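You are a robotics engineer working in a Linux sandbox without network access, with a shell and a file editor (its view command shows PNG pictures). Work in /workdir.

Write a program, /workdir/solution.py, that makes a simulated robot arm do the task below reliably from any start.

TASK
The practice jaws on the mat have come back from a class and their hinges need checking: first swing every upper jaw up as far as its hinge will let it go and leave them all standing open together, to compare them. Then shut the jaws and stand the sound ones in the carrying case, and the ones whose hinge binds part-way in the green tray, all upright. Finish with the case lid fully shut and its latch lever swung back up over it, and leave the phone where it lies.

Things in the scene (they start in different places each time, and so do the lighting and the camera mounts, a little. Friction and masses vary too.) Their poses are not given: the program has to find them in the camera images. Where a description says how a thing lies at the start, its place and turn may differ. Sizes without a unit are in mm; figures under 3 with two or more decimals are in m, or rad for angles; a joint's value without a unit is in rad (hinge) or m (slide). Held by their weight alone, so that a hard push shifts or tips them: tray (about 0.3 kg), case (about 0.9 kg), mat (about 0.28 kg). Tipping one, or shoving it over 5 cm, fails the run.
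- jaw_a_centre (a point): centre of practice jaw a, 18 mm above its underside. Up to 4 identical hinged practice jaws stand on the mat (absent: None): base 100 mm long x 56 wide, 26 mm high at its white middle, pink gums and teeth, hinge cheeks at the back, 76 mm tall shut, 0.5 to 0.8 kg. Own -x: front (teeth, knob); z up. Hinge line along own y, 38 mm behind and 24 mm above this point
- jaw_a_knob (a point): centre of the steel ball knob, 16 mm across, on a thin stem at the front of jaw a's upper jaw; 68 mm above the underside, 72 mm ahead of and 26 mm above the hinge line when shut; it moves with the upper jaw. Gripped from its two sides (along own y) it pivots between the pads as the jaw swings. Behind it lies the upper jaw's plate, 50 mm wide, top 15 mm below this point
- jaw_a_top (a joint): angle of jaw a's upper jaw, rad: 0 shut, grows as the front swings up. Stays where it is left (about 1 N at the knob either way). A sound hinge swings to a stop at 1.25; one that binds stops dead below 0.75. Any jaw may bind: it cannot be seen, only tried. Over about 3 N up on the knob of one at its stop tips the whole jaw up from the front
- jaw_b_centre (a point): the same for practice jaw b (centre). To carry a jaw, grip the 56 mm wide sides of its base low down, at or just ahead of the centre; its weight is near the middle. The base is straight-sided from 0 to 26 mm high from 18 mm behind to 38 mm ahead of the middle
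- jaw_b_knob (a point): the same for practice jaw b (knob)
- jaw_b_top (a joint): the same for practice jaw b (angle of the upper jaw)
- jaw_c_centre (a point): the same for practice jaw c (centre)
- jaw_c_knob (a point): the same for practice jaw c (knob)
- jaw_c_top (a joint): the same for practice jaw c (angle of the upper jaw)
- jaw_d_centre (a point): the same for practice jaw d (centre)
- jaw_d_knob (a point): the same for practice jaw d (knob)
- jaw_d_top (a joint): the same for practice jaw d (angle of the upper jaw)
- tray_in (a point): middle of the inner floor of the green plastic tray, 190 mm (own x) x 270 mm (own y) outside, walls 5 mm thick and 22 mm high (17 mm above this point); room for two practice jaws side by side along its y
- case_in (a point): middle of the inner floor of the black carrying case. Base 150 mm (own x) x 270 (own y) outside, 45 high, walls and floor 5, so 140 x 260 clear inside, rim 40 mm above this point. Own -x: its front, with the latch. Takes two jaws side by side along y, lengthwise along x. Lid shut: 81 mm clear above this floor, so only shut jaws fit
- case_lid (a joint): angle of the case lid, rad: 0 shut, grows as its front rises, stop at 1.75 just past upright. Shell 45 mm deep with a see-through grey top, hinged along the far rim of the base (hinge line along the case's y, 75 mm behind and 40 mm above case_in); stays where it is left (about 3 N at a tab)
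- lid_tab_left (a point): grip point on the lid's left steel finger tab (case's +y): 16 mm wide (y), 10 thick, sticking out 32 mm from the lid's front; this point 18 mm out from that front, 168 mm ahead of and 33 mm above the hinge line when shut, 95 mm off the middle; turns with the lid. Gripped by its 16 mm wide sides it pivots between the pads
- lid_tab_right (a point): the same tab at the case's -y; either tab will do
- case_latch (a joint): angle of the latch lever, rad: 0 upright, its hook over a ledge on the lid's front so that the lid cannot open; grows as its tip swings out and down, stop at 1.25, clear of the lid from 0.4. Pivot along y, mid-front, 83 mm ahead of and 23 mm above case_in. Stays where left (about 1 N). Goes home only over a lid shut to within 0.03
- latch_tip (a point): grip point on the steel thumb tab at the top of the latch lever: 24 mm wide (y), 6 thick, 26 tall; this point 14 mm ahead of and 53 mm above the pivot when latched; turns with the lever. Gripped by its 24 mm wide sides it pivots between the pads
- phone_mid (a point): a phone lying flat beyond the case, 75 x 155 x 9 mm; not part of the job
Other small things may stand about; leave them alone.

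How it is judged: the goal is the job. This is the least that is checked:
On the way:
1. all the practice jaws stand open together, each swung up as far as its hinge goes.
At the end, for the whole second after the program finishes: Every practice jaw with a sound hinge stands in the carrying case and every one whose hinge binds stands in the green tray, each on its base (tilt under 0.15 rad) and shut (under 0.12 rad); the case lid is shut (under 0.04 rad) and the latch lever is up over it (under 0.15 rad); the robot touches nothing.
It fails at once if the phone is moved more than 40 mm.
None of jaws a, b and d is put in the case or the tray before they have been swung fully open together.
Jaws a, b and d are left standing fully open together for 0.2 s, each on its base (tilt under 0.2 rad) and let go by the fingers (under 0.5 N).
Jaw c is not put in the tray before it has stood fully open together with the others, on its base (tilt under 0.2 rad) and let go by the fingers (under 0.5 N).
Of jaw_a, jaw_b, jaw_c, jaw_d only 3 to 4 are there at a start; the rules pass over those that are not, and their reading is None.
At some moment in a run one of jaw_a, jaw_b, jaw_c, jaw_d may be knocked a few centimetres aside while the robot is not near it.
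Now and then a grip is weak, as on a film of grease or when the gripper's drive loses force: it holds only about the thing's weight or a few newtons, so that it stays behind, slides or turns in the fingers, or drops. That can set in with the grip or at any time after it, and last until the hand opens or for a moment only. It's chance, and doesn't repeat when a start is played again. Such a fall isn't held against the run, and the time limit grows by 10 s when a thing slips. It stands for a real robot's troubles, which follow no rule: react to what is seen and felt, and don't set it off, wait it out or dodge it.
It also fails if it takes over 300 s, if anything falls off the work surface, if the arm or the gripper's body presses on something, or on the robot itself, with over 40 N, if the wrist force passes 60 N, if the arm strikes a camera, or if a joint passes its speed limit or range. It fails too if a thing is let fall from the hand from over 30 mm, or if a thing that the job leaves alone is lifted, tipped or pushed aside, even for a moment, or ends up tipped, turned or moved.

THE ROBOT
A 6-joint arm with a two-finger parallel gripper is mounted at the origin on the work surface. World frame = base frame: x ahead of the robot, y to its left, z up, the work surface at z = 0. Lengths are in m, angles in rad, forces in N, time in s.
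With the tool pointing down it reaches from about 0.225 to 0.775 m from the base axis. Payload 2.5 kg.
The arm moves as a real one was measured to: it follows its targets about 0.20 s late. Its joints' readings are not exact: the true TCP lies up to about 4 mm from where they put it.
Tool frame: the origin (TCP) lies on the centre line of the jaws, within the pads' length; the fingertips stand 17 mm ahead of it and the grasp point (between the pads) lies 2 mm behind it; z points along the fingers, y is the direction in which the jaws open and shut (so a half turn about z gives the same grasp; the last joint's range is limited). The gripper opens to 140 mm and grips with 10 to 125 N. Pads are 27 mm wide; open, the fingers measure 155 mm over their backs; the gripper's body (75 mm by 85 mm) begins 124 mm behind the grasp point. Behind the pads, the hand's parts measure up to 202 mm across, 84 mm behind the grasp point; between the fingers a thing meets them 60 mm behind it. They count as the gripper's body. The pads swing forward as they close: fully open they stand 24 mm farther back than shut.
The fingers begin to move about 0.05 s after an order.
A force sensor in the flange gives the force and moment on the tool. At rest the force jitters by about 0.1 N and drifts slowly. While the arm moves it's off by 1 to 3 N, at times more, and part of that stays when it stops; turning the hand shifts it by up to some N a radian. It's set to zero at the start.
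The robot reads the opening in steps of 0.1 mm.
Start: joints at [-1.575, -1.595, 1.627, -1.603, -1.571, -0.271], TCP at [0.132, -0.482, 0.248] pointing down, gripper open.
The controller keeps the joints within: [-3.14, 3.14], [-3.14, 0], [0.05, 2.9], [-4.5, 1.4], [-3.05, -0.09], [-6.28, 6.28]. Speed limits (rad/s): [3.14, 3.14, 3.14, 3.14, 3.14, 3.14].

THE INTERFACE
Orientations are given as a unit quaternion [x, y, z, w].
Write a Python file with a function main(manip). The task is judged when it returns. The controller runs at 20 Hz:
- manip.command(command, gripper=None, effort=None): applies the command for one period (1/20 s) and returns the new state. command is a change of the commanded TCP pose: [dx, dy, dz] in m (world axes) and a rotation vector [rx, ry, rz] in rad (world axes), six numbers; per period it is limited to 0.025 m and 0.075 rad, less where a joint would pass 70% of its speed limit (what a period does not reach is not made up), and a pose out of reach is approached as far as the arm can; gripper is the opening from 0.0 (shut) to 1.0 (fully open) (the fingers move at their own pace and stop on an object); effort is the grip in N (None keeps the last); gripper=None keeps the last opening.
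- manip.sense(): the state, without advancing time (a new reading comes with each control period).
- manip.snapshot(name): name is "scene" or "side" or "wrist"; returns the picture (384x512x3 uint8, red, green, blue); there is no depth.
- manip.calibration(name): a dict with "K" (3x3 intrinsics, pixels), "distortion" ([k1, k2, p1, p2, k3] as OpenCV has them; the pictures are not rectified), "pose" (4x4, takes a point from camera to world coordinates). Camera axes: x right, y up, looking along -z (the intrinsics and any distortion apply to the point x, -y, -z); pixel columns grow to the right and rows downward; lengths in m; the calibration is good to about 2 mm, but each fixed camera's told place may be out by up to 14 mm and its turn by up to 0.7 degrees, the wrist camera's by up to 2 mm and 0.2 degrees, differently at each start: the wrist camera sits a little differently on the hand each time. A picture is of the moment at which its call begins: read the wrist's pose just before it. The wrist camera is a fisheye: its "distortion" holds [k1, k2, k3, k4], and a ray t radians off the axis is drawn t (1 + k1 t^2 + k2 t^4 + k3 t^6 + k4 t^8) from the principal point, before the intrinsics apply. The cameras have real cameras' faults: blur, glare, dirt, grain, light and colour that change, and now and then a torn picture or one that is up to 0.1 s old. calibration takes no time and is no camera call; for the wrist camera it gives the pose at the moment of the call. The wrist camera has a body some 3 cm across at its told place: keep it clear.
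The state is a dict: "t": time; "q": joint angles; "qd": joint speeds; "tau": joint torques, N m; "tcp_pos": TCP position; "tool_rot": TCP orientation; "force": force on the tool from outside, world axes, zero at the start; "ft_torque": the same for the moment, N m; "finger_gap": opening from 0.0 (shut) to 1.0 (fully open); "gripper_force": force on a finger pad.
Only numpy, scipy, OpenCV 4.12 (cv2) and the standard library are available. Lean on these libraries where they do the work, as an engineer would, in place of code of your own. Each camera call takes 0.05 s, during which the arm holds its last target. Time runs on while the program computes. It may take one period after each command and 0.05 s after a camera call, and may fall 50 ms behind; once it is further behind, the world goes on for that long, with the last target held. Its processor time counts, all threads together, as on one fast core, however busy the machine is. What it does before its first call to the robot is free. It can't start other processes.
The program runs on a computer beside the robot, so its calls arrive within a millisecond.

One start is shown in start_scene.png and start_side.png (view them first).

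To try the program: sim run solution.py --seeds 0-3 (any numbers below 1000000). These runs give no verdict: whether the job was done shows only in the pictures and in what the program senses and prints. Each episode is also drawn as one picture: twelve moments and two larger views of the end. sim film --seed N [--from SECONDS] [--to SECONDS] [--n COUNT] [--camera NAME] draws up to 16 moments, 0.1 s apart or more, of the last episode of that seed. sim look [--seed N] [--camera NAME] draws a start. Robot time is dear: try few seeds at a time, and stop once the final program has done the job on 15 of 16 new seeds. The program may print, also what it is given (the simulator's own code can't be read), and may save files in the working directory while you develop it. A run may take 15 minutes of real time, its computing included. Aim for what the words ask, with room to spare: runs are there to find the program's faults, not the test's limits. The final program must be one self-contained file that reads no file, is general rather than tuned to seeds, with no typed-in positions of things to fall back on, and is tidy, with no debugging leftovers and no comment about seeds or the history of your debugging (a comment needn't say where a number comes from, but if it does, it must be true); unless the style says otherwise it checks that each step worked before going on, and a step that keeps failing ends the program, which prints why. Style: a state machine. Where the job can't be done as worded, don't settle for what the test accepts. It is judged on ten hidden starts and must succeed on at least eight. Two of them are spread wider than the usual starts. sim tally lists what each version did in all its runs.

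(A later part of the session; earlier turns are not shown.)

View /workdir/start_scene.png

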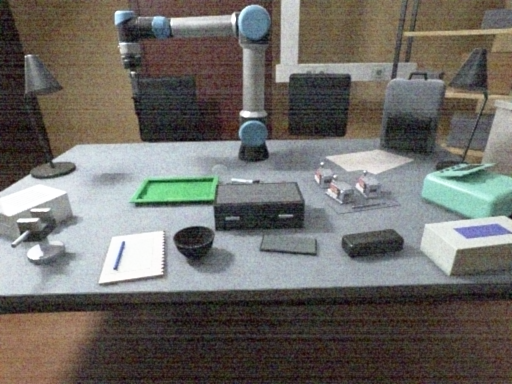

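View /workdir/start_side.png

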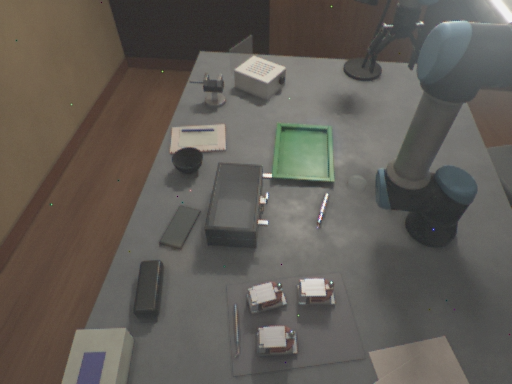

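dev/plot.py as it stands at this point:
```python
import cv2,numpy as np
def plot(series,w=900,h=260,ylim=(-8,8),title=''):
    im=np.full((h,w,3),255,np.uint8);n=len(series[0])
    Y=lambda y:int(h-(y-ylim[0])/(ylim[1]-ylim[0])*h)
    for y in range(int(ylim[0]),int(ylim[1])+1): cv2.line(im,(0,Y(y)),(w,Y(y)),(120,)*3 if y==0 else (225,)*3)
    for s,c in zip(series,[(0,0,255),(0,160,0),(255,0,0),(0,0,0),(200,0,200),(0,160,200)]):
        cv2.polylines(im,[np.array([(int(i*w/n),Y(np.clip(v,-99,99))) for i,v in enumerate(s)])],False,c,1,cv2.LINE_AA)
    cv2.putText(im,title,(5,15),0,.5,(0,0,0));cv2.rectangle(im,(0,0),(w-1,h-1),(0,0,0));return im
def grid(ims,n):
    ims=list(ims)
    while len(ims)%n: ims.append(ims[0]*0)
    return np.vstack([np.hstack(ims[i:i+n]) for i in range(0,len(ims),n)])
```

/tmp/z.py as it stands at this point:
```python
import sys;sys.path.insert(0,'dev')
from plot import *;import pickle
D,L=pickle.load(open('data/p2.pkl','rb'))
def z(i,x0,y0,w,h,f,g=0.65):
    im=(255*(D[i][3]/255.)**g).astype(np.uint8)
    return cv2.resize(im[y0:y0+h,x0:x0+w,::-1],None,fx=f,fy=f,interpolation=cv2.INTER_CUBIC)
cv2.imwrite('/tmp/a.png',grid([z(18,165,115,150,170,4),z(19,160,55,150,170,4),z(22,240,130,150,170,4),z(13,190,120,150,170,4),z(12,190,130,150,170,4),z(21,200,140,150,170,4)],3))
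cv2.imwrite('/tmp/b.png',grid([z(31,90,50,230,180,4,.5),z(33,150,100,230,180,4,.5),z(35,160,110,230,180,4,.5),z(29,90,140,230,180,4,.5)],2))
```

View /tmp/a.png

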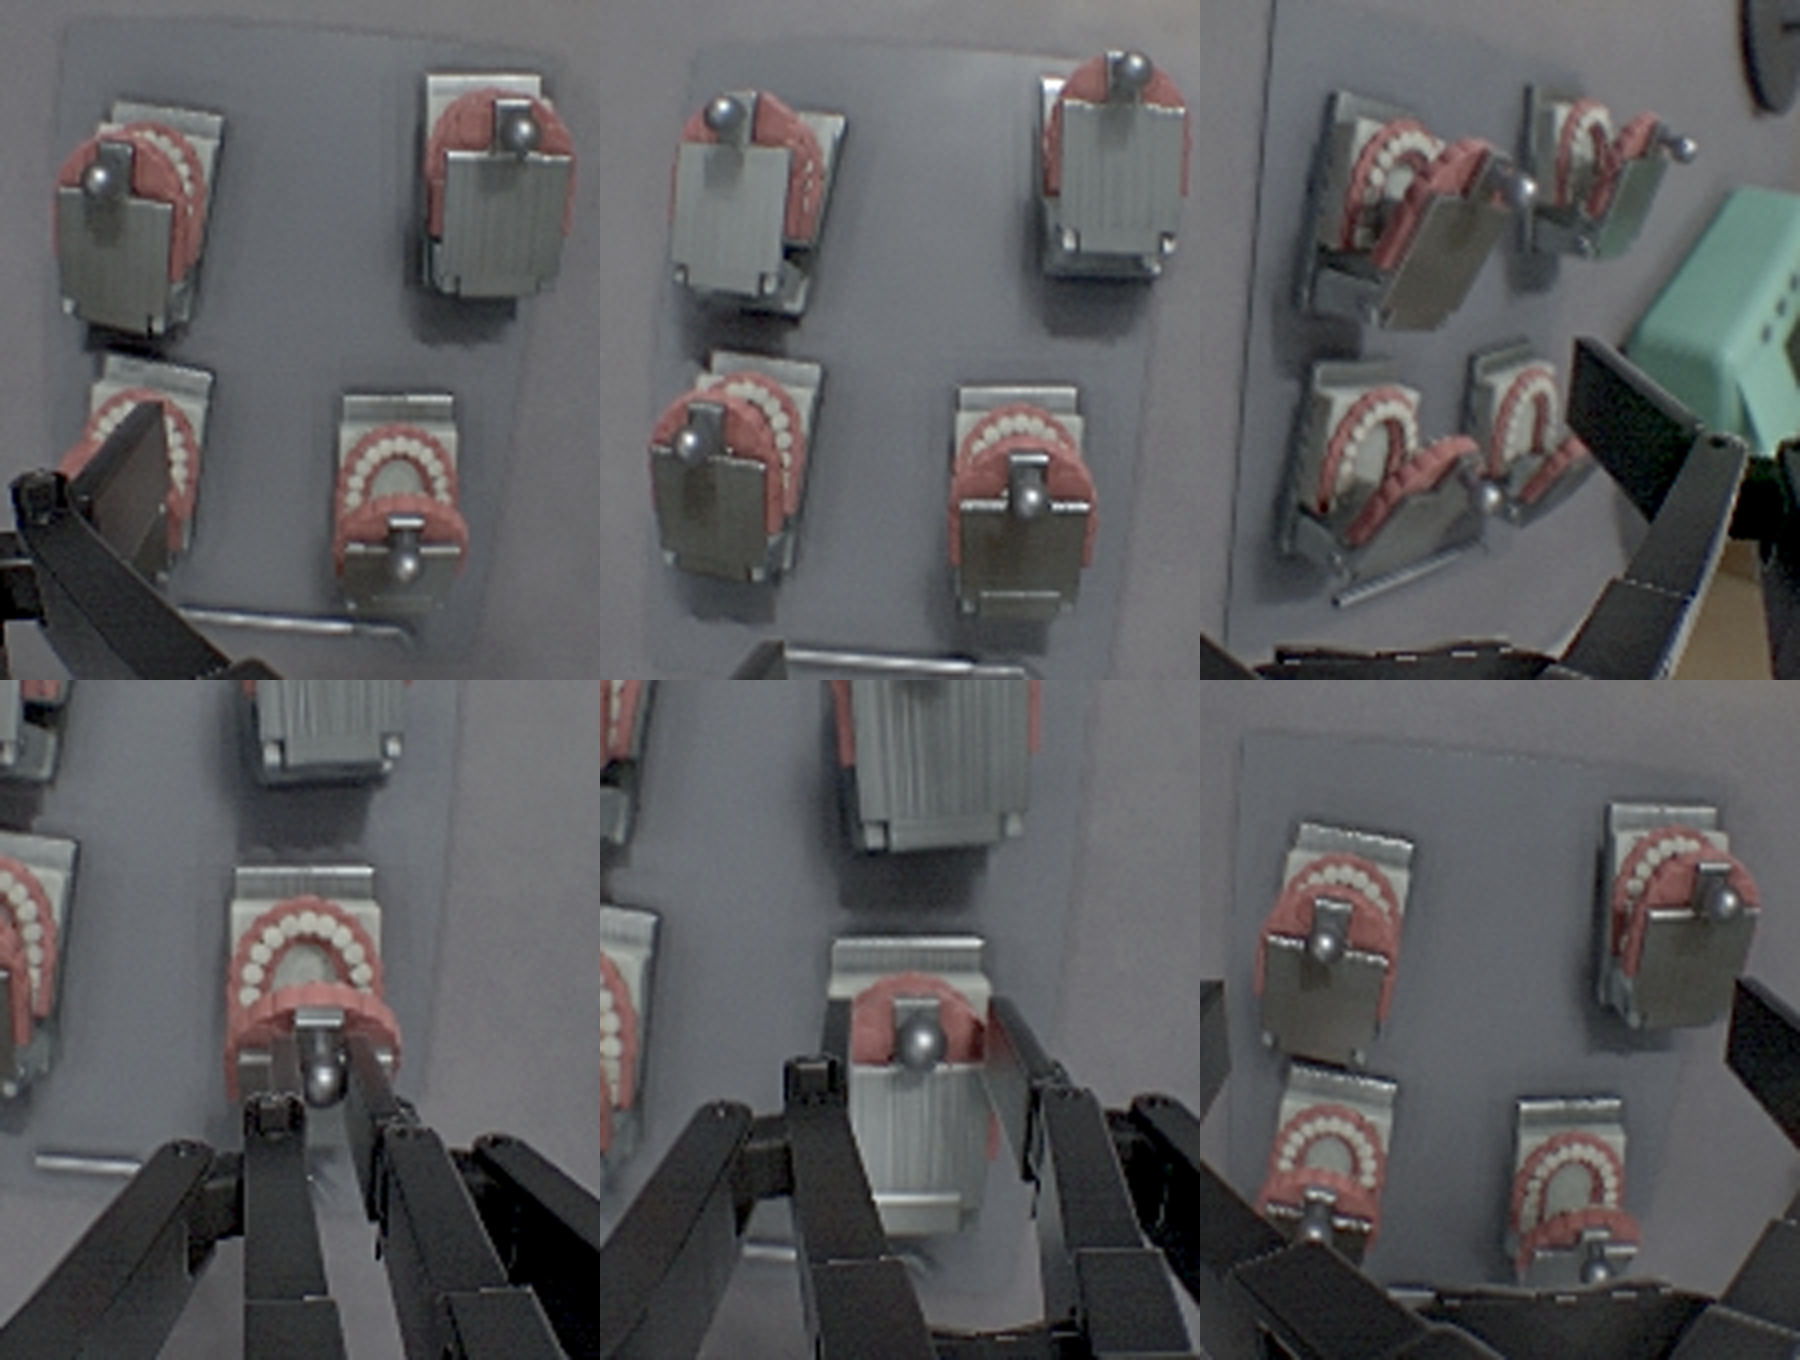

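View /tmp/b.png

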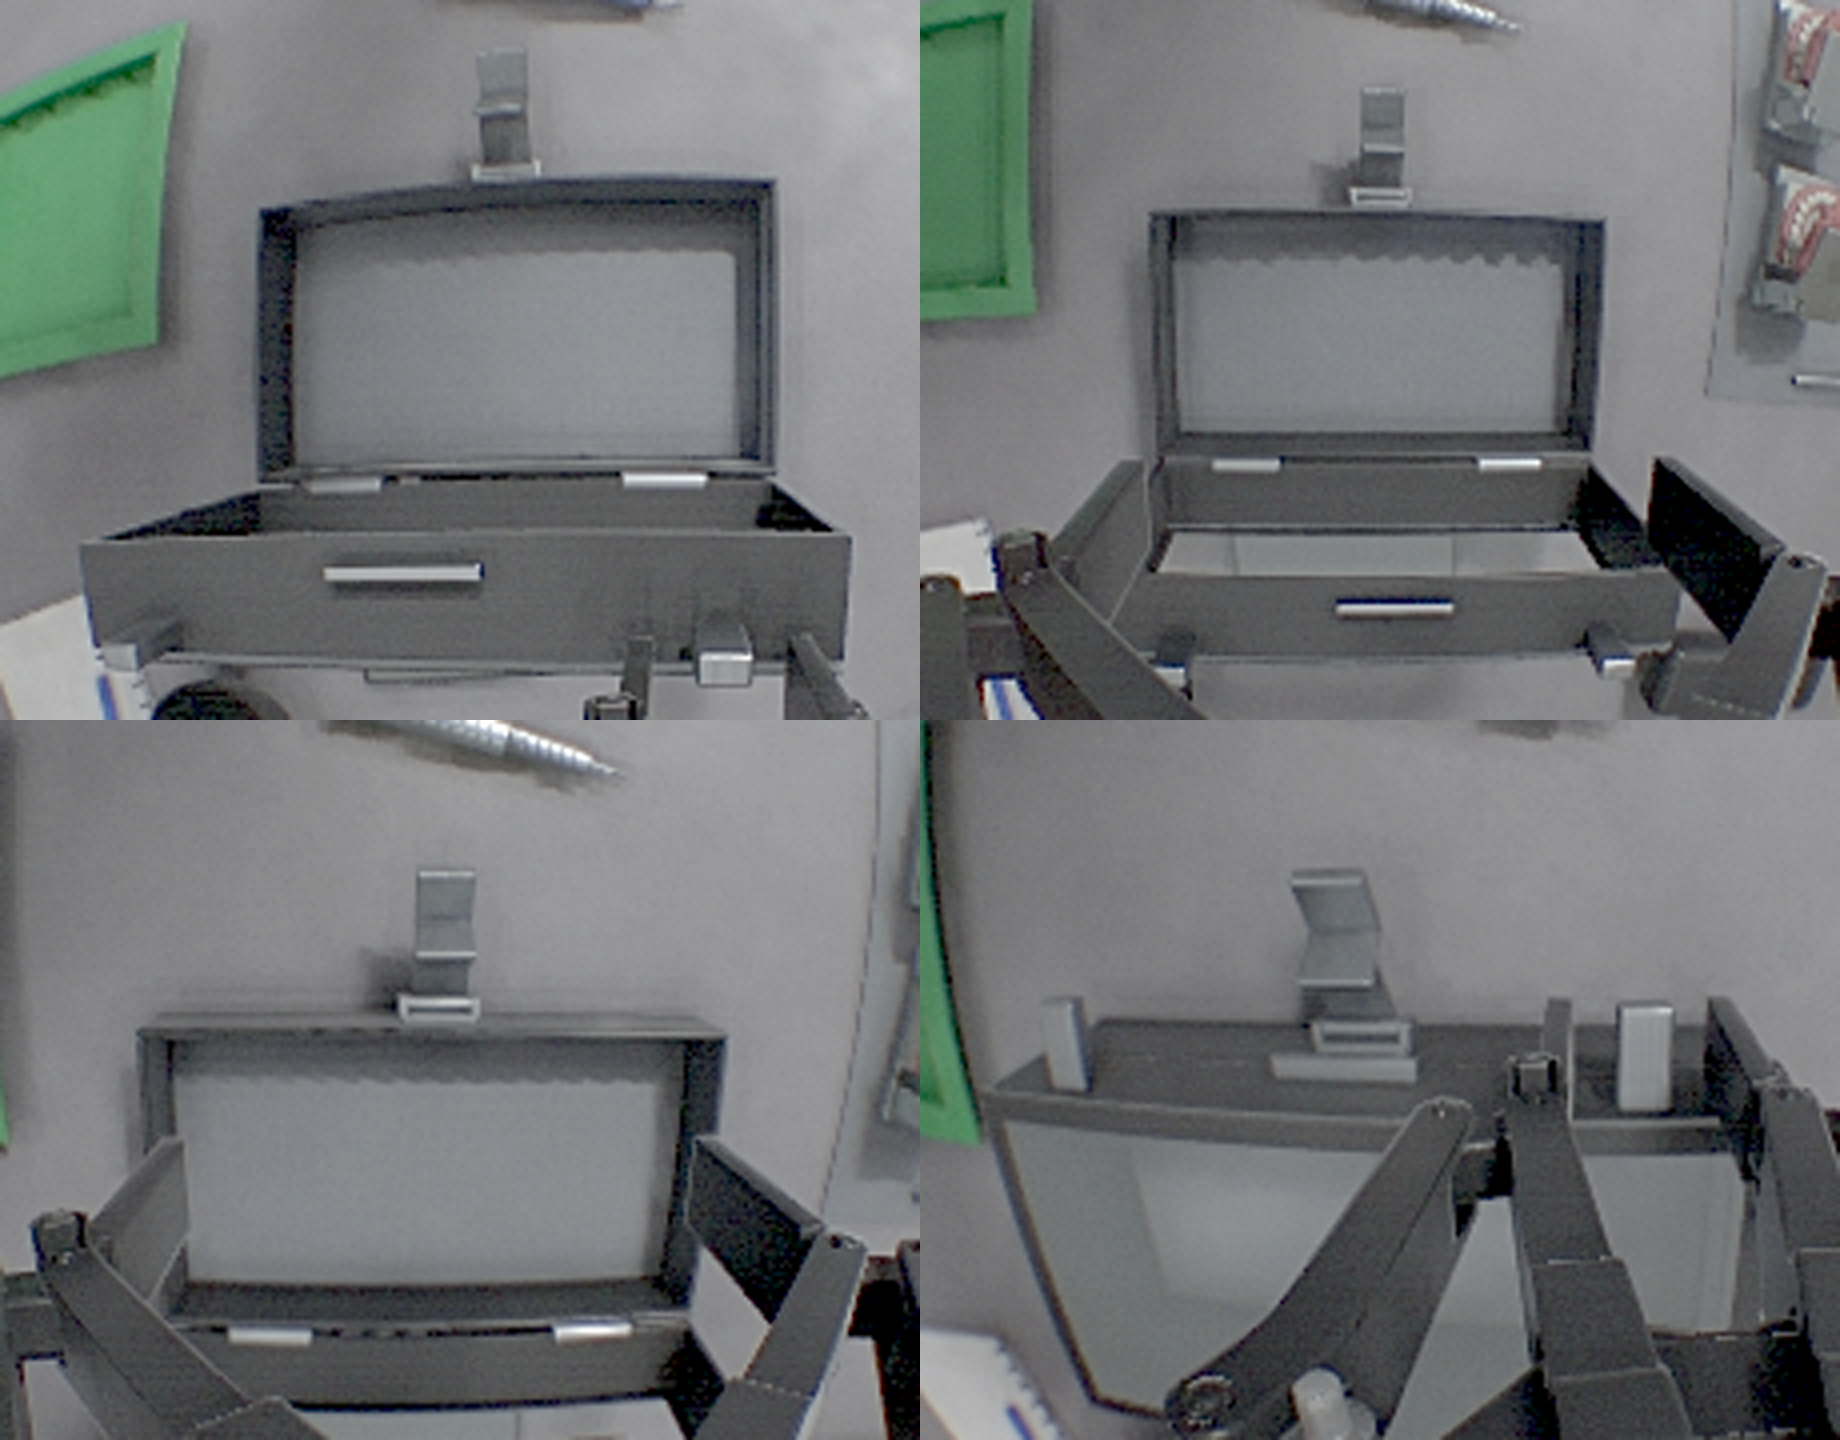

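```bash
cd /workdir; cat > dev/a_vision.py <<'E'
"""Check the practice jaws' hinges, sort the jaws into the case and the tray, and latch the case.

The file has four parts: solid models of the things, vision (the models are matched to pictures
from the wrist camera), the arm's motions, and the state machine that does the job.
Lengths are in metres, except in the models' tables, which are in millimetres.
"""
import itertools
from dataclasses import dataclass

import cv2
import numpy as np
from scipy.ndimage import maximum_filter
from scipy.optimize import least_squares
from scipy.spatial import ConvexHull
from scipy.spatial.transform import Rotation

cv2.setNumThreads(1)

MM = 1e-3
UP = np.array([0.0, 0.0, 1.0])

# A pose is a vector: where the middle of the underside is, how it is turned, its hinges' angles.
X, Y, Z, YAW, PITCH, ROLL, TOP, LATCH = range(8)


def make_pose(x, y, z=0.0, yaw=0.0):
    return np.array([x, y, z, yaw, 0.0, 0.0, 0.0, 0.0])


def changed(pose, values):
    """A copy of the pose with the entries {index: value} replaced."""
    pose = pose.copy()
    pose[list(values)] = list(values.values())
    return pose


def turn(axis, angle):
    return cv2.Rodrigues(np.eye(3)[axis] * angle)[0]


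def attitude(pose):
    return turn(Z, pose[YAW]) @ turn(Y, pose[PITCH]) @ turn(X, pose[ROLL])


def to_world(pose, local):
    return np.asarray(local) @ attitude(pose).T + pose[:3]


def to_local(pose, world):
    return (np.asarray(world) - pose[:3]) @ attitude(pose)


def wrap(angle, period=2 * np.pi):
    return (angle + period / 2) % period - period / 2


def distance(a, b):
    """Distance in the horizontal plane."""
    return float(np.hypot(a[X] - b[X], a[Y] - b[Y]))


# ---------------------------------------------------------------------------------------------
# Models
# ---------------------------------------------------------------------------------------------

@dataclass(frozen=True)
class Hinge:
    """A hinge along a thing's own y, and the point by which it is worked (as they lie when shut)."""
    index: int
    pivot: tuple
    handle: tuple
    sense: int
    width: float

    def rotation(self, angle):
        return turn(Y, self.sense * angle)

    def lever(self, angle):
        return self.rotation(angle) @ np.subtract(self.handle, self.pivot)

    def handle_at(self, pose):
        return to_world(pose, self.pivot + self.lever(pose[self.index]))


JAW_HINGE = Hinge(TOP, (0.038, 0, 0.042), (-0.034, 0, 0.068), 1, 0.016)
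LID_HINGES = [Hinge(TOP, (0.075, y, 0.045), (-0.093, y, 0.078), 1, 0.016) for y in (-0.095, 0.095)]
LATCH_HINGE = Hinge(LATCH, (-0.083, 0, 0.028), (-0.097, 0, 0.081), -1, 0.024)


class Part:
    """A convex prism. `red` is +1 if it is pink, -1 if green. `edges` names those that show in
    pictures: t(op), b(ottom), u(pright)."""

    def __init__(self, outline, z0, z1, hinge=None, red=0, edges="t", spacing=3.0):
        self.hinge, self.red = hinge, red
        low, high = (np.c_[outline, np.full(len(outline), z)] * MM for z in (z0, z1))
        self.corners = np.r_[low, high]
        self.faces = np.unique(ConvexHull(self.corners).equations.round(6), axis=0)
        lines = {"t": (high, np.roll(high, -1, 0)), "b": (low, np.roll(low, -1, 0)), "u": (low, high)}
        points, along = [], []
        for kind in edges:
            for a, b in zip(*lines[kind]):
                length = np.linalg.norm(b - a)
                count = max(1, round(length / (spacing * MM)))
                points += [a + (b - a) * (i + 0.5) / count for i in range(count)]
                along += [(b - a) / length] * count
        self.points, self.along = np.reshape(points, (-1, 3)), np.reshape(along, (-1, 3))


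def box(x0, x1, half_y, y=0.0):
    return np.array([[x0, y - half_y], [x1, y - half_y], [x1, y + half_y], [x0, y + half_y]])


def arch(front, half_y, back=17.5, middle=-3.0):
    t = np.linspace(-np.pi / 2, np.pi / 2, 15)
    curve = np.c_[middle + (front - middle) * np.cos(t), half_y * np.sin(t)]
    return np.r_[[[back, -half_y]], curve, [[back, half_y]]]


def disc(x, radius):
    t = np.linspace(0, 2 * np.pi, 16, endpoint=False)
    return np.c_[x + radius * np.cos(t), radius * np.sin(t)]


class Model:
    """A thing made of parts, listed in the order in which they cover each other from above."""

    def __init__(self, parts, radius):
        self.parts, self.radius = parts, radius
        self.points = np.vstack([p.points for p in parts])
        self.along = np.vstack([p.along for p in parts])
        owner = [p.hinge for p in parts for _ in p.points]
        self.links = {h: np.array([o == h for o in owner]) for h in {p.hinge for p in parts}}

    def frames(self, pose):
        """Rotation and shift that take each link from the model to the world."""
        rot = attitude(pose)
        frames = {None: (rot, pose[:3])}
        for hinge in self.links.keys() - {None}:
            swing = hinge.rotation(pose[hinge.index])
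            frames[hinge] = rot @ swing, pose[:3] + rot @ (hinge.pivot - swing @ hinge.pivot)
        return frames

    def place(self, pose, points):
        placed = np.empty_like(points)
        for hinge, (rot, shift) in self.frames(pose).items():
            placed[self.links[hinge]] = points[self.links[hinge]] @ rot.T + shift
        return placed

    def edges(self, pose, view):
        """Which edge points the view shows, and all the points' pixels and unit normals."""
        world = self.place(pose, self.points)
        pixels = view.project(world)
        along = view.project(self.place(pose, self.points + self.along * MM)) - pixels
        length = np.linalg.norm(along, axis=1)
        shown = view.is_clear(pixels) & (length > 0.3 * np.median(length))
        frames = self.frames(pose)
        for part in self.parts:
            rot, shift = frames[part.hinge]
            normals = part.faces[:, :3] @ rot.T
            offsets = part.faces[:, 3] - normals @ shift + 0.04 * MM
            start = normals @ world.T + offsets[:, None]
            end = (normals @ view.eye + offsets)[:, None]
            cut = start / (start - end + 1e-12)
            enter = np.where(start > end, cut, 0.0).max(0).clip(0)
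            leave = np.where(start <= end, cut, 1.0).min(0)
            shown &= enter >= leave
        return shown, pixels, along[:, ::-1] * [1, -1] / (length[:, None] + 1e-9)

    def paint(self, pose, view, corner, size):
        """The redness that the thing would give a square of the view."""
        canvas = np.zeros((size, size), np.float32)
        frames = self.frames(pose)
        for part in self.parts:
            rot, shift = frames[part.hinge]
            pixels = view.project(part.corners @ rot.T + shift) - corner
            hull = cv2.convexHull(np.round(pixels * 16).astype(np.int32))
            cv2.fillConvexPoly(canvas, hull, part.red, shift=4)
        return cv2.GaussianBlur(canvas, (0, 0), 1.0)


JAW = Model([
    Part(box(-50, 50, 27), 0, 7),
    Part(box(-38, 18, 28), 7, 18),
    Part(box(30, 45, 3, -23), 7, 49, edges=""),
    Part(box(30, 45, 3, 23), 7, 49, edges=""),
    Part(arch(-39, 27.5), 18, 27, red=1, edges=""),
    Part(arch(-39, 27.5), 23, 24, red=1),
    Part(arch(-34, 23.5, back=14), 27, 31, edges=""),
    Part(arch(-27, 16), 31, 31.1, red=1, edges=""),
    Part(arch(-22, 11), 31.1, 31.2, edges=""),
    Part(arch(-42.5, 29), 38, 48, JAW_HINGE, red=1, edges=""),
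    Part(arch(-43, 29.5), 45, 46, JAW_HINGE, red=1),
    Part(box(-20.5, 34, 25), 50, 53, JAW_HINGE),
    Part(box(34, 44, 18), 50, 52, JAW_HINGE, edges=""),
    Part(box(-42, -20.5, 8), 50, 53, JAW_HINGE),
    Part(disc(-34, 8), 67.9, 68, JAW_HINGE),
], radius=0.07)

TRAY = Model([
    Part(box(-95, 95, 135), 0, 22, red=-1, spacing=6),
], radius=0.18)

_LID = [
    Part(box(-107, -75, 8, -95), 73, 83, LID_HINGES[0], edges="tu"),
    Part(box(-107, -75, 8, 95), 73, 83, LID_HINGES[0], edges="tu"),
    Part(box(-65.5, 65.5, 125.5), 89.9, 90.05, LID_HINGES[0], spacing=8),
]
LID_TOP = Model([Part(box(-75, 75, 135), 89, 90, spacing=8)] + _LID, radius=0.18)
CASE = Model([
    Part(box(-75, 75, 135), 0, 45, edges="tbu", spacing=8),
    Part(box(-75, 75, 135), 45, 90, LID_HINGES[0], edges="tbu", spacing=8),
    Part(box(-86, -80, 12), 28, 68, LATCH_HINGE, edges="u"),
    Part(box(-100, -94, 12), 68, 94, LATCH_HINGE, edges="tu", spacing=2),
] + _LID, radius=0.22)


# ---------------------------------------------------------------------------------------------
# Vision
# ---------------------------------------------------------------------------------------------

class View:
    """A wrist picture redrawn as a pinhole camera looking straight down from the same place would
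    see it: rows run along the world's x and columns along its y."""
    FOCAL, SIZE = 250.0, 560
    EDGE = 0.035    # a change per pixel, in log brightness, that counts as half an edge

    def __init__(self, picture, calibration, state):
        camera = np.asarray(calibration["pose"])
        self.eye, self.centre = camera[:3, 3], (self.SIZE - 1) / 2
        downward = np.array([[0.0, 1, 0], [1, 0, 0], [0, 0, -1]]) @ camera[:3, :3] @ np.diag([1, -1, -1])
        pinhole = np.array([[self.FOCAL, 0, self.centre], [0, self.FOCAL, self.centre], [0, 0, 1]])
        maps = cv2.fisheye.initUndistortRectifyMap(
            np.asarray(calibration["K"], float), np.asarray(calibration["distortion"], float),
            downward, pinhole, (self.SIZE, self.SIZE), cv2.CV_32FC1)
        rgb = cv2.remap(picture.astype(np.float32), *maps, cv2.INTER_CUBIC)
        self.clear = self._unobstructed(state) & (maps[1] > 1)

        grey = np.median(rgb[::4, ::4][self.clear[::4, ::4]], axis=0)    # most of it is grey table
        rgb = cv2.GaussianBlur(rgb / grey, (0, 0), 0.7).clip(0)
        red, green, blue = cv2.split(rgb)
        total = red + green + blue + 0.45
        self.red = (red - green) / total * self.clear
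        self.green = (green - np.maximum(red, blue)) / total * self.clear
        self.layers = cv2.merge([np.log(total), 2.5 * (red - green) / total])
        self._features = None

    def _unobstructed(self, state):
        """The pixels that lie ahead of the hand or between its fingers."""
        inner = max(state["finger_gap"] * 0.07 - 0.012, 0.0)
        hand = [(0.019, -0.6), (0.019, -inner), (-0.03, -inner), (-0.03, inner), (0.019, inner),
                (0.019, 0.6), (-0.6, 0.6), (-0.6, -0.6)]
        world = Rotation.from_quat(state["tool_rot"]).apply(np.c_[hand, np.zeros(len(hand))])
        mask = np.ones((self.SIZE, self.SIZE), np.uint8)
        cv2.fillPoly(mask, [np.round(self.project(world + state["tcp_pos"])).astype(np.int32)], 0)
        return mask > 0

    def scale(self, z):
        """Pixels per metre at a height."""
        return self.FOCAL / (self.eye[Z] - z)

    def project(self, world):
        return (world[..., 1::-1] - self.eye[1::-1]) * self.scale(world[..., 2:3]) + self.centre

    def ground(self, pixel, z):
        """The x, y of a pixel at a height."""
        return (np.asarray(pixel)[::-1] - self.centre) / self.scale(z) + self.eye[:2]

    def is_clear(self, pixels):
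        cells = np.round(pixels).astype(int)
        inside = ((cells >= 0) & (cells < self.SIZE)).all(1)
        cells = cells.clip(0, self.SIZE - 1)
        return inside & self.clear[cells[:, 1], cells[:, 0]]

    @property
    def features(self):
        """Edge direction (cosine and sine of twice its angle) and redness, each within -1 to 1."""
        if self._features is None:
            gx, gy = (cv2.Scharr(self.layers, cv2.CV_32F, *d, scale=1 / 32) for d in ((1, 0), (0, 1)))
            xx, yy, xy = (p[..., 0] + p[..., 1] for p in (gx * gx, gy * gy, gx * gy))
            weight = self.clear / (xx + yy + self.EDGE ** 2)
            self._features = cv2.merge([(xx - yy) * weight, 2 * xy * weight, np.tanh(self.red / 0.12)])
        return self._features

    def window(self, corner, size):
        shift = np.float32([[1, 0, -corner[0]], [0, 1, -corner[1]]])
        return cv2.warpAffine(self.features, shift, (size, size), flags=cv2.INTER_NEAREST)

    def edge_strength(self, pixels, normals, offsets):
        """How much of an edge there is at the offsets along each normal, from 0 to 1."""
        steps = np.r_[offsets - 0.6, offsets + 0.6]
        line = pixels[:, None] + steps[None, :, None] * normals[:, None]
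        sideways = normals[:, None, ::-1] * [1, -1]
        values = sum(cv2.remap(self.layers, (line + s * sideways).astype(np.float32), None, cv2.INTER_LINEAR)
                     for s in (-1.2, 0.0, 1.2)) / 3
        slope = np.linalg.norm(values[:, len(offsets):] - values[:, :len(offsets)], axis=2) / 1.2
        return slope / (slope + self.EDGE)

    def blobs(self, mask, spread, z, least):
        """The x, y of the places where the mask, smoothed over `spread`, peaks above `least`."""
        step = 4
        sigma = spread * self.scale(z) / step
        small = cv2.resize(mask.astype(np.float32), None, fx=1 / step, fy=1 / step, interpolation=cv2.INTER_AREA)
        smooth = cv2.GaussianBlur(small, (0, 0), sigma)
        peaks = np.argwhere((smooth == maximum_filter(smooth, int(3 * sigma) | 1)) & (smooth > least))
        peaks = sorted(peaks, key=lambda peak: -smooth[tuple(peak)])
        return [self.ground((peak[::-1] + 0.5) * step - 0.5, z) for peak in peaks]


def search(model, view, guesses, reach, height, keep=3, shrink=2):
    """Slide each guessed pose up to `reach` over the view; return the `keep` that match best.
    `height` is that of the thing's most telling edges above its underside."""
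    z = guesses[0][Z] + height
    half = shrink * int(model.radius * view.scale(z) / shrink + 3)
    slack = shrink * int(reach * view.scale(z) / shrink + 1)
    corner = np.round(view.project(np.r_[guesses[0][:2], z])).astype(int) - half

    def reduced(image):
        return cv2.resize(image, None, fx=1 / shrink, fy=1 / shrink, interpolation=cv2.INTER_AREA)

    scene = reduced(view.window(corner - slack, 2 * (half + slack)))
    found = []
    for guess in guesses:
        shown, pixels, normals = model.edges(guess, view)
        cells = np.round(pixels[shown] - corner).astype(int).clip(0, 2 * half - 1)
        nx, ny = normals[shown].T
        template = np.zeros((2 * half, 2 * half, 3), np.float32)
        template[cells[:, 1], cells[:, 0], :2] = np.c_[nx * nx - ny * ny, 2 * nx * ny] / max(len(nx), 1)
        colour = model.paint(guess, view, corner, 2 * half)
        colour -= colour.mean()
        template[..., 2] = 0.5 * colour / (np.square(colour).sum() + 1e-6) * np.sqrt(
            np.square(colour).sum() / (0.05 * colour.size))
        template = reduced(cv2.GaussianBlur(template, (0, 0), 0.5 * shrink))
        _, score, _, place = cv2.minMaxLoc(cv2.matchTemplate(scene, template, cv2.TM_CCORR))
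        pose = guess.copy()
        pose[:2] += (np.array(place[::-1]) * shrink - slack) / view.scale(z)
        found.append((score, pose))
    return [pose for _, pose in sorted(found, key=lambda f: -f[0])[:keep]]


def fit(model, view, pose, free, reaches=(4, 3, 2, 1.5)):
    """Pull the model's edges on to the view's. `free` is {pose index: how far it may be out}."""
    index, spread = list(free), np.array(list(free.values()))
    start, pose = pose[index], pose.copy()
    for reach in reaches:
        shown, pixels, normals = model.edges(pose, view)
        if shown.sum() < 20:
            break
        pixels, normals = pixels[shown], normals[shown]
        offsets = np.arange(-reach - 0.5, reach + 0.51, 0.25)
        strength = view.edge_strength(pixels, normals, offsets)
        middle = strength[:, 1:-1]
        peaks = middle * (middle >= strength[:, :-2]) * (middle > strength[:, 2:])
        best = np.argmax(peaks * np.exp(-0.5 * (offsets[1:-1] / reach) ** 2), axis=1)
        weight, miss = peaks[np.arange(len(best)), best] ** 2, offsets[1:-1][best]
        slopes = np.empty((len(best), len(index)))
        for column, (i, size) in enumerate(free.items()):
            moved = view.project(model.place(changed(pose, {i: pose[i] + 0.01 * size}), model.points))
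            slopes[:, column] = ((moved[shown] - pixels) * normals).sum(1) / 0.01
        matrix = np.r_[slopes * weight[:, None], np.eye(len(index))]
        target = np.r_[miss * weight, (start - pose[index]) / spread]
        step = least_squares(lambda d: matrix @ d - target, np.zeros(len(index)), lambda d: matrix,
                             loss="soft_l1", f_scale=0.1 * reach, x_scale="jac", max_nfev=8).x
        pose[index] += step * spread
    return pose


def agreement(model, view, pose):
    """How well the view bears a pose out, from 0 to 1: by its edges and, if it has any, its colour."""
    shown, pixels, normals = model.edges(pose, view)
    if shown.sum() < 20:
        return 0.0
    strength = view.edge_strength(pixels[shown], normals[shown], np.array([-0.5, 0.0, 0.5]))
    score = strength.max(1).mean()
    if any(part.red for part in model.parts):
        corner = np.floor(pixels.min(0)).astype(int) - 3
        size = int(np.ptp(pixels, axis=0).max()) + 7
        cells = np.stack(np.meshgrid(np.arange(size), np.arange(size)), -1).reshape(-1, 2) + corner
        expected = model.paint(pose, view, corner, size).ravel() * view.is_clear(cells)
        seen = view.window(corner, size)[..., 2].ravel()
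        likeness = np.corrcoef(expected, seen)[0, 1] if expected.std() * seen.std() > 0 else 0.0
        score = np.sqrt(score * max(likeness, 0.0))
    return float(score)


def locate(model, view, guesses, reach, height, free, keep=3, shrink=2):
    """The best pose near the guesses, and its agreement with the view."""
    poses = [fit(model, view, p, free) for p in search(model, view, guesses, reach, height, keep, shrink)]
    return max(((p, agreement(model, view, p)) for p in poses), key=lambda found: found[1])


def variants(pose, choices):
    """The pose with every combination of {index: values}."""
    return [changed(pose, dict(zip(choices, values))) for values in itertools.product(*choices.values())]
E
cat > dev/vis.py <<'E'
import sys,pickle,time;sys.path.insert(0,'/workdir/dev')
import numpy as np,cv2
from plot import grid,plot
np.set_printoptions(precision=4,suppress=True,linewidth=160)
def overlay(model,view,pose,f=5,half=60,txt='',z=0.04):
    c=np.round(view.project(np.r_[pose[:2],pose[2]+z])).astype(int)-half
    L=view.layers;M=np.float32([[f,0,-c[0]*f],[0,f,-c[1]*f]])
    w=cv2.warpAffine(L,M,(int(2*half*f),)*2,flags=cv2.INTER_CUBIC)
    g=(w[...,0]+0.3)*105;r=w[...,1]*60
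    im=np.dstack([g-r*.5,g-r*.5,g+r]).clip(0,255).astype(np.uint8)
    s,p,n=model.edges(pose,view)
    for q in p[s]: cv2.circle(im,tuple(np.round((q-c)*f).astype(int).tolist()),1,(0,255,255),-1)
    for i,t in enumerate(txt.split('\n')): cv2.putText(im,t,(3,14+15*i),0,.45,(0,255,0))
    return im
E
cat > /tmp/t1.py <<'E'
import sys;sys.path.insert(0,'dev')
from vis import *;from a_vision import *
D,_=pickle.load(open('data/p2.pkl','rb'));E,_=pickle.load(open('data/p1_0.pkl','rb'))
ims=[]
J=[(0.523,0.3035),(0.4,0.3125),(0.4064,0.436),(0.5417,0.43)]
for d,js in [(E[14],(0,1,2)),(E[16],(1,)),(D[16],(1,)),(D[17],(0,1,3)),(D[19],(2,3)),(D[18],(2,3))]:
    t=time.process_time();v=View(d[3],d[1],d[2]);t1=time.process_time()
    for j in js:
        t2=time.process_time()
        p,s=locate(JAW,v,variants(make_pose(*J[j],0.001),{YAW:np.arange(-.5,.51,.125),TOP:[0,.3,.6,.9,1.25]}),0.05,0.045,{X:.01,Y:.01,YAW:.2,TOP:.3})
        print(j,p,round(s,3),round(t1-t,3),round(time.process_time()-t2,3));ims.append(overlay(JAW,v,p,4,56,f'{p[TOP]:.2f} {s:.2f}'))
cv2.imwrite('/tmp/a.png',grid(ims,4))
E
OMP_NUM_THREADS=1 python3 /tmp/t1.py
```

View /tmp/a.png

```text
0 [ 0.5223  0.3028  0.001  -0.1924  0.      0.      0.0078  0.    ] 0.868 0.028 0.233
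1 [ 0.3995  0.3121  0.001  -0.2043  0.      0.     -0.0504  0.    ] 0.861 0.028 0.213
2 [0.407  0.4357 0.001  0.0425 0.     0.     0.0059 0.    ] 0.85 0.028 0.245
1 [ 0.3992  0.3126  0.001  -0.1999  0.      0.      0.0163  0.    ] 0.865 0.022 0.238
1 [ 0.3991  0.3118  0.001  -0.1948  0.      0.      0.3914  0.    ] 0.853 0.018 0.188
0 [ 0.5222  0.3024  0.001  -0.1828  0.      0.      0.5244  0.    ] 0.841 0.017 0.186
1 [ 0.4004  0.3112  0.001  -0.2017  0.      0.      0.2839  0.    ] 0.851 0.017 0.18
3 [ 0.5396  0.4261  0.001  -0.0377  0.      0.      0.5908  0.    ] 0.802 0.017 0.183
2 [ 0.3874  0.4685  0.001  -0.0065  0.      0.      0.3257  0.    ] 0.816 0.018 0.187
3 [ 0.54    0.4279  0.001  -0.0095  0.      0.      0.598   0.    ] 0.852 0.018 0.185
2 [ 0.3864  0.4685  0.001  -0.0007  0.      0.      0.3474  0.    ] 0.831 0.018 0.191
3 [ 0.5397  0.4279  0.001  -0.029   0.      0.      0.5912  0.    ] 0.878 0.018 0.178
```

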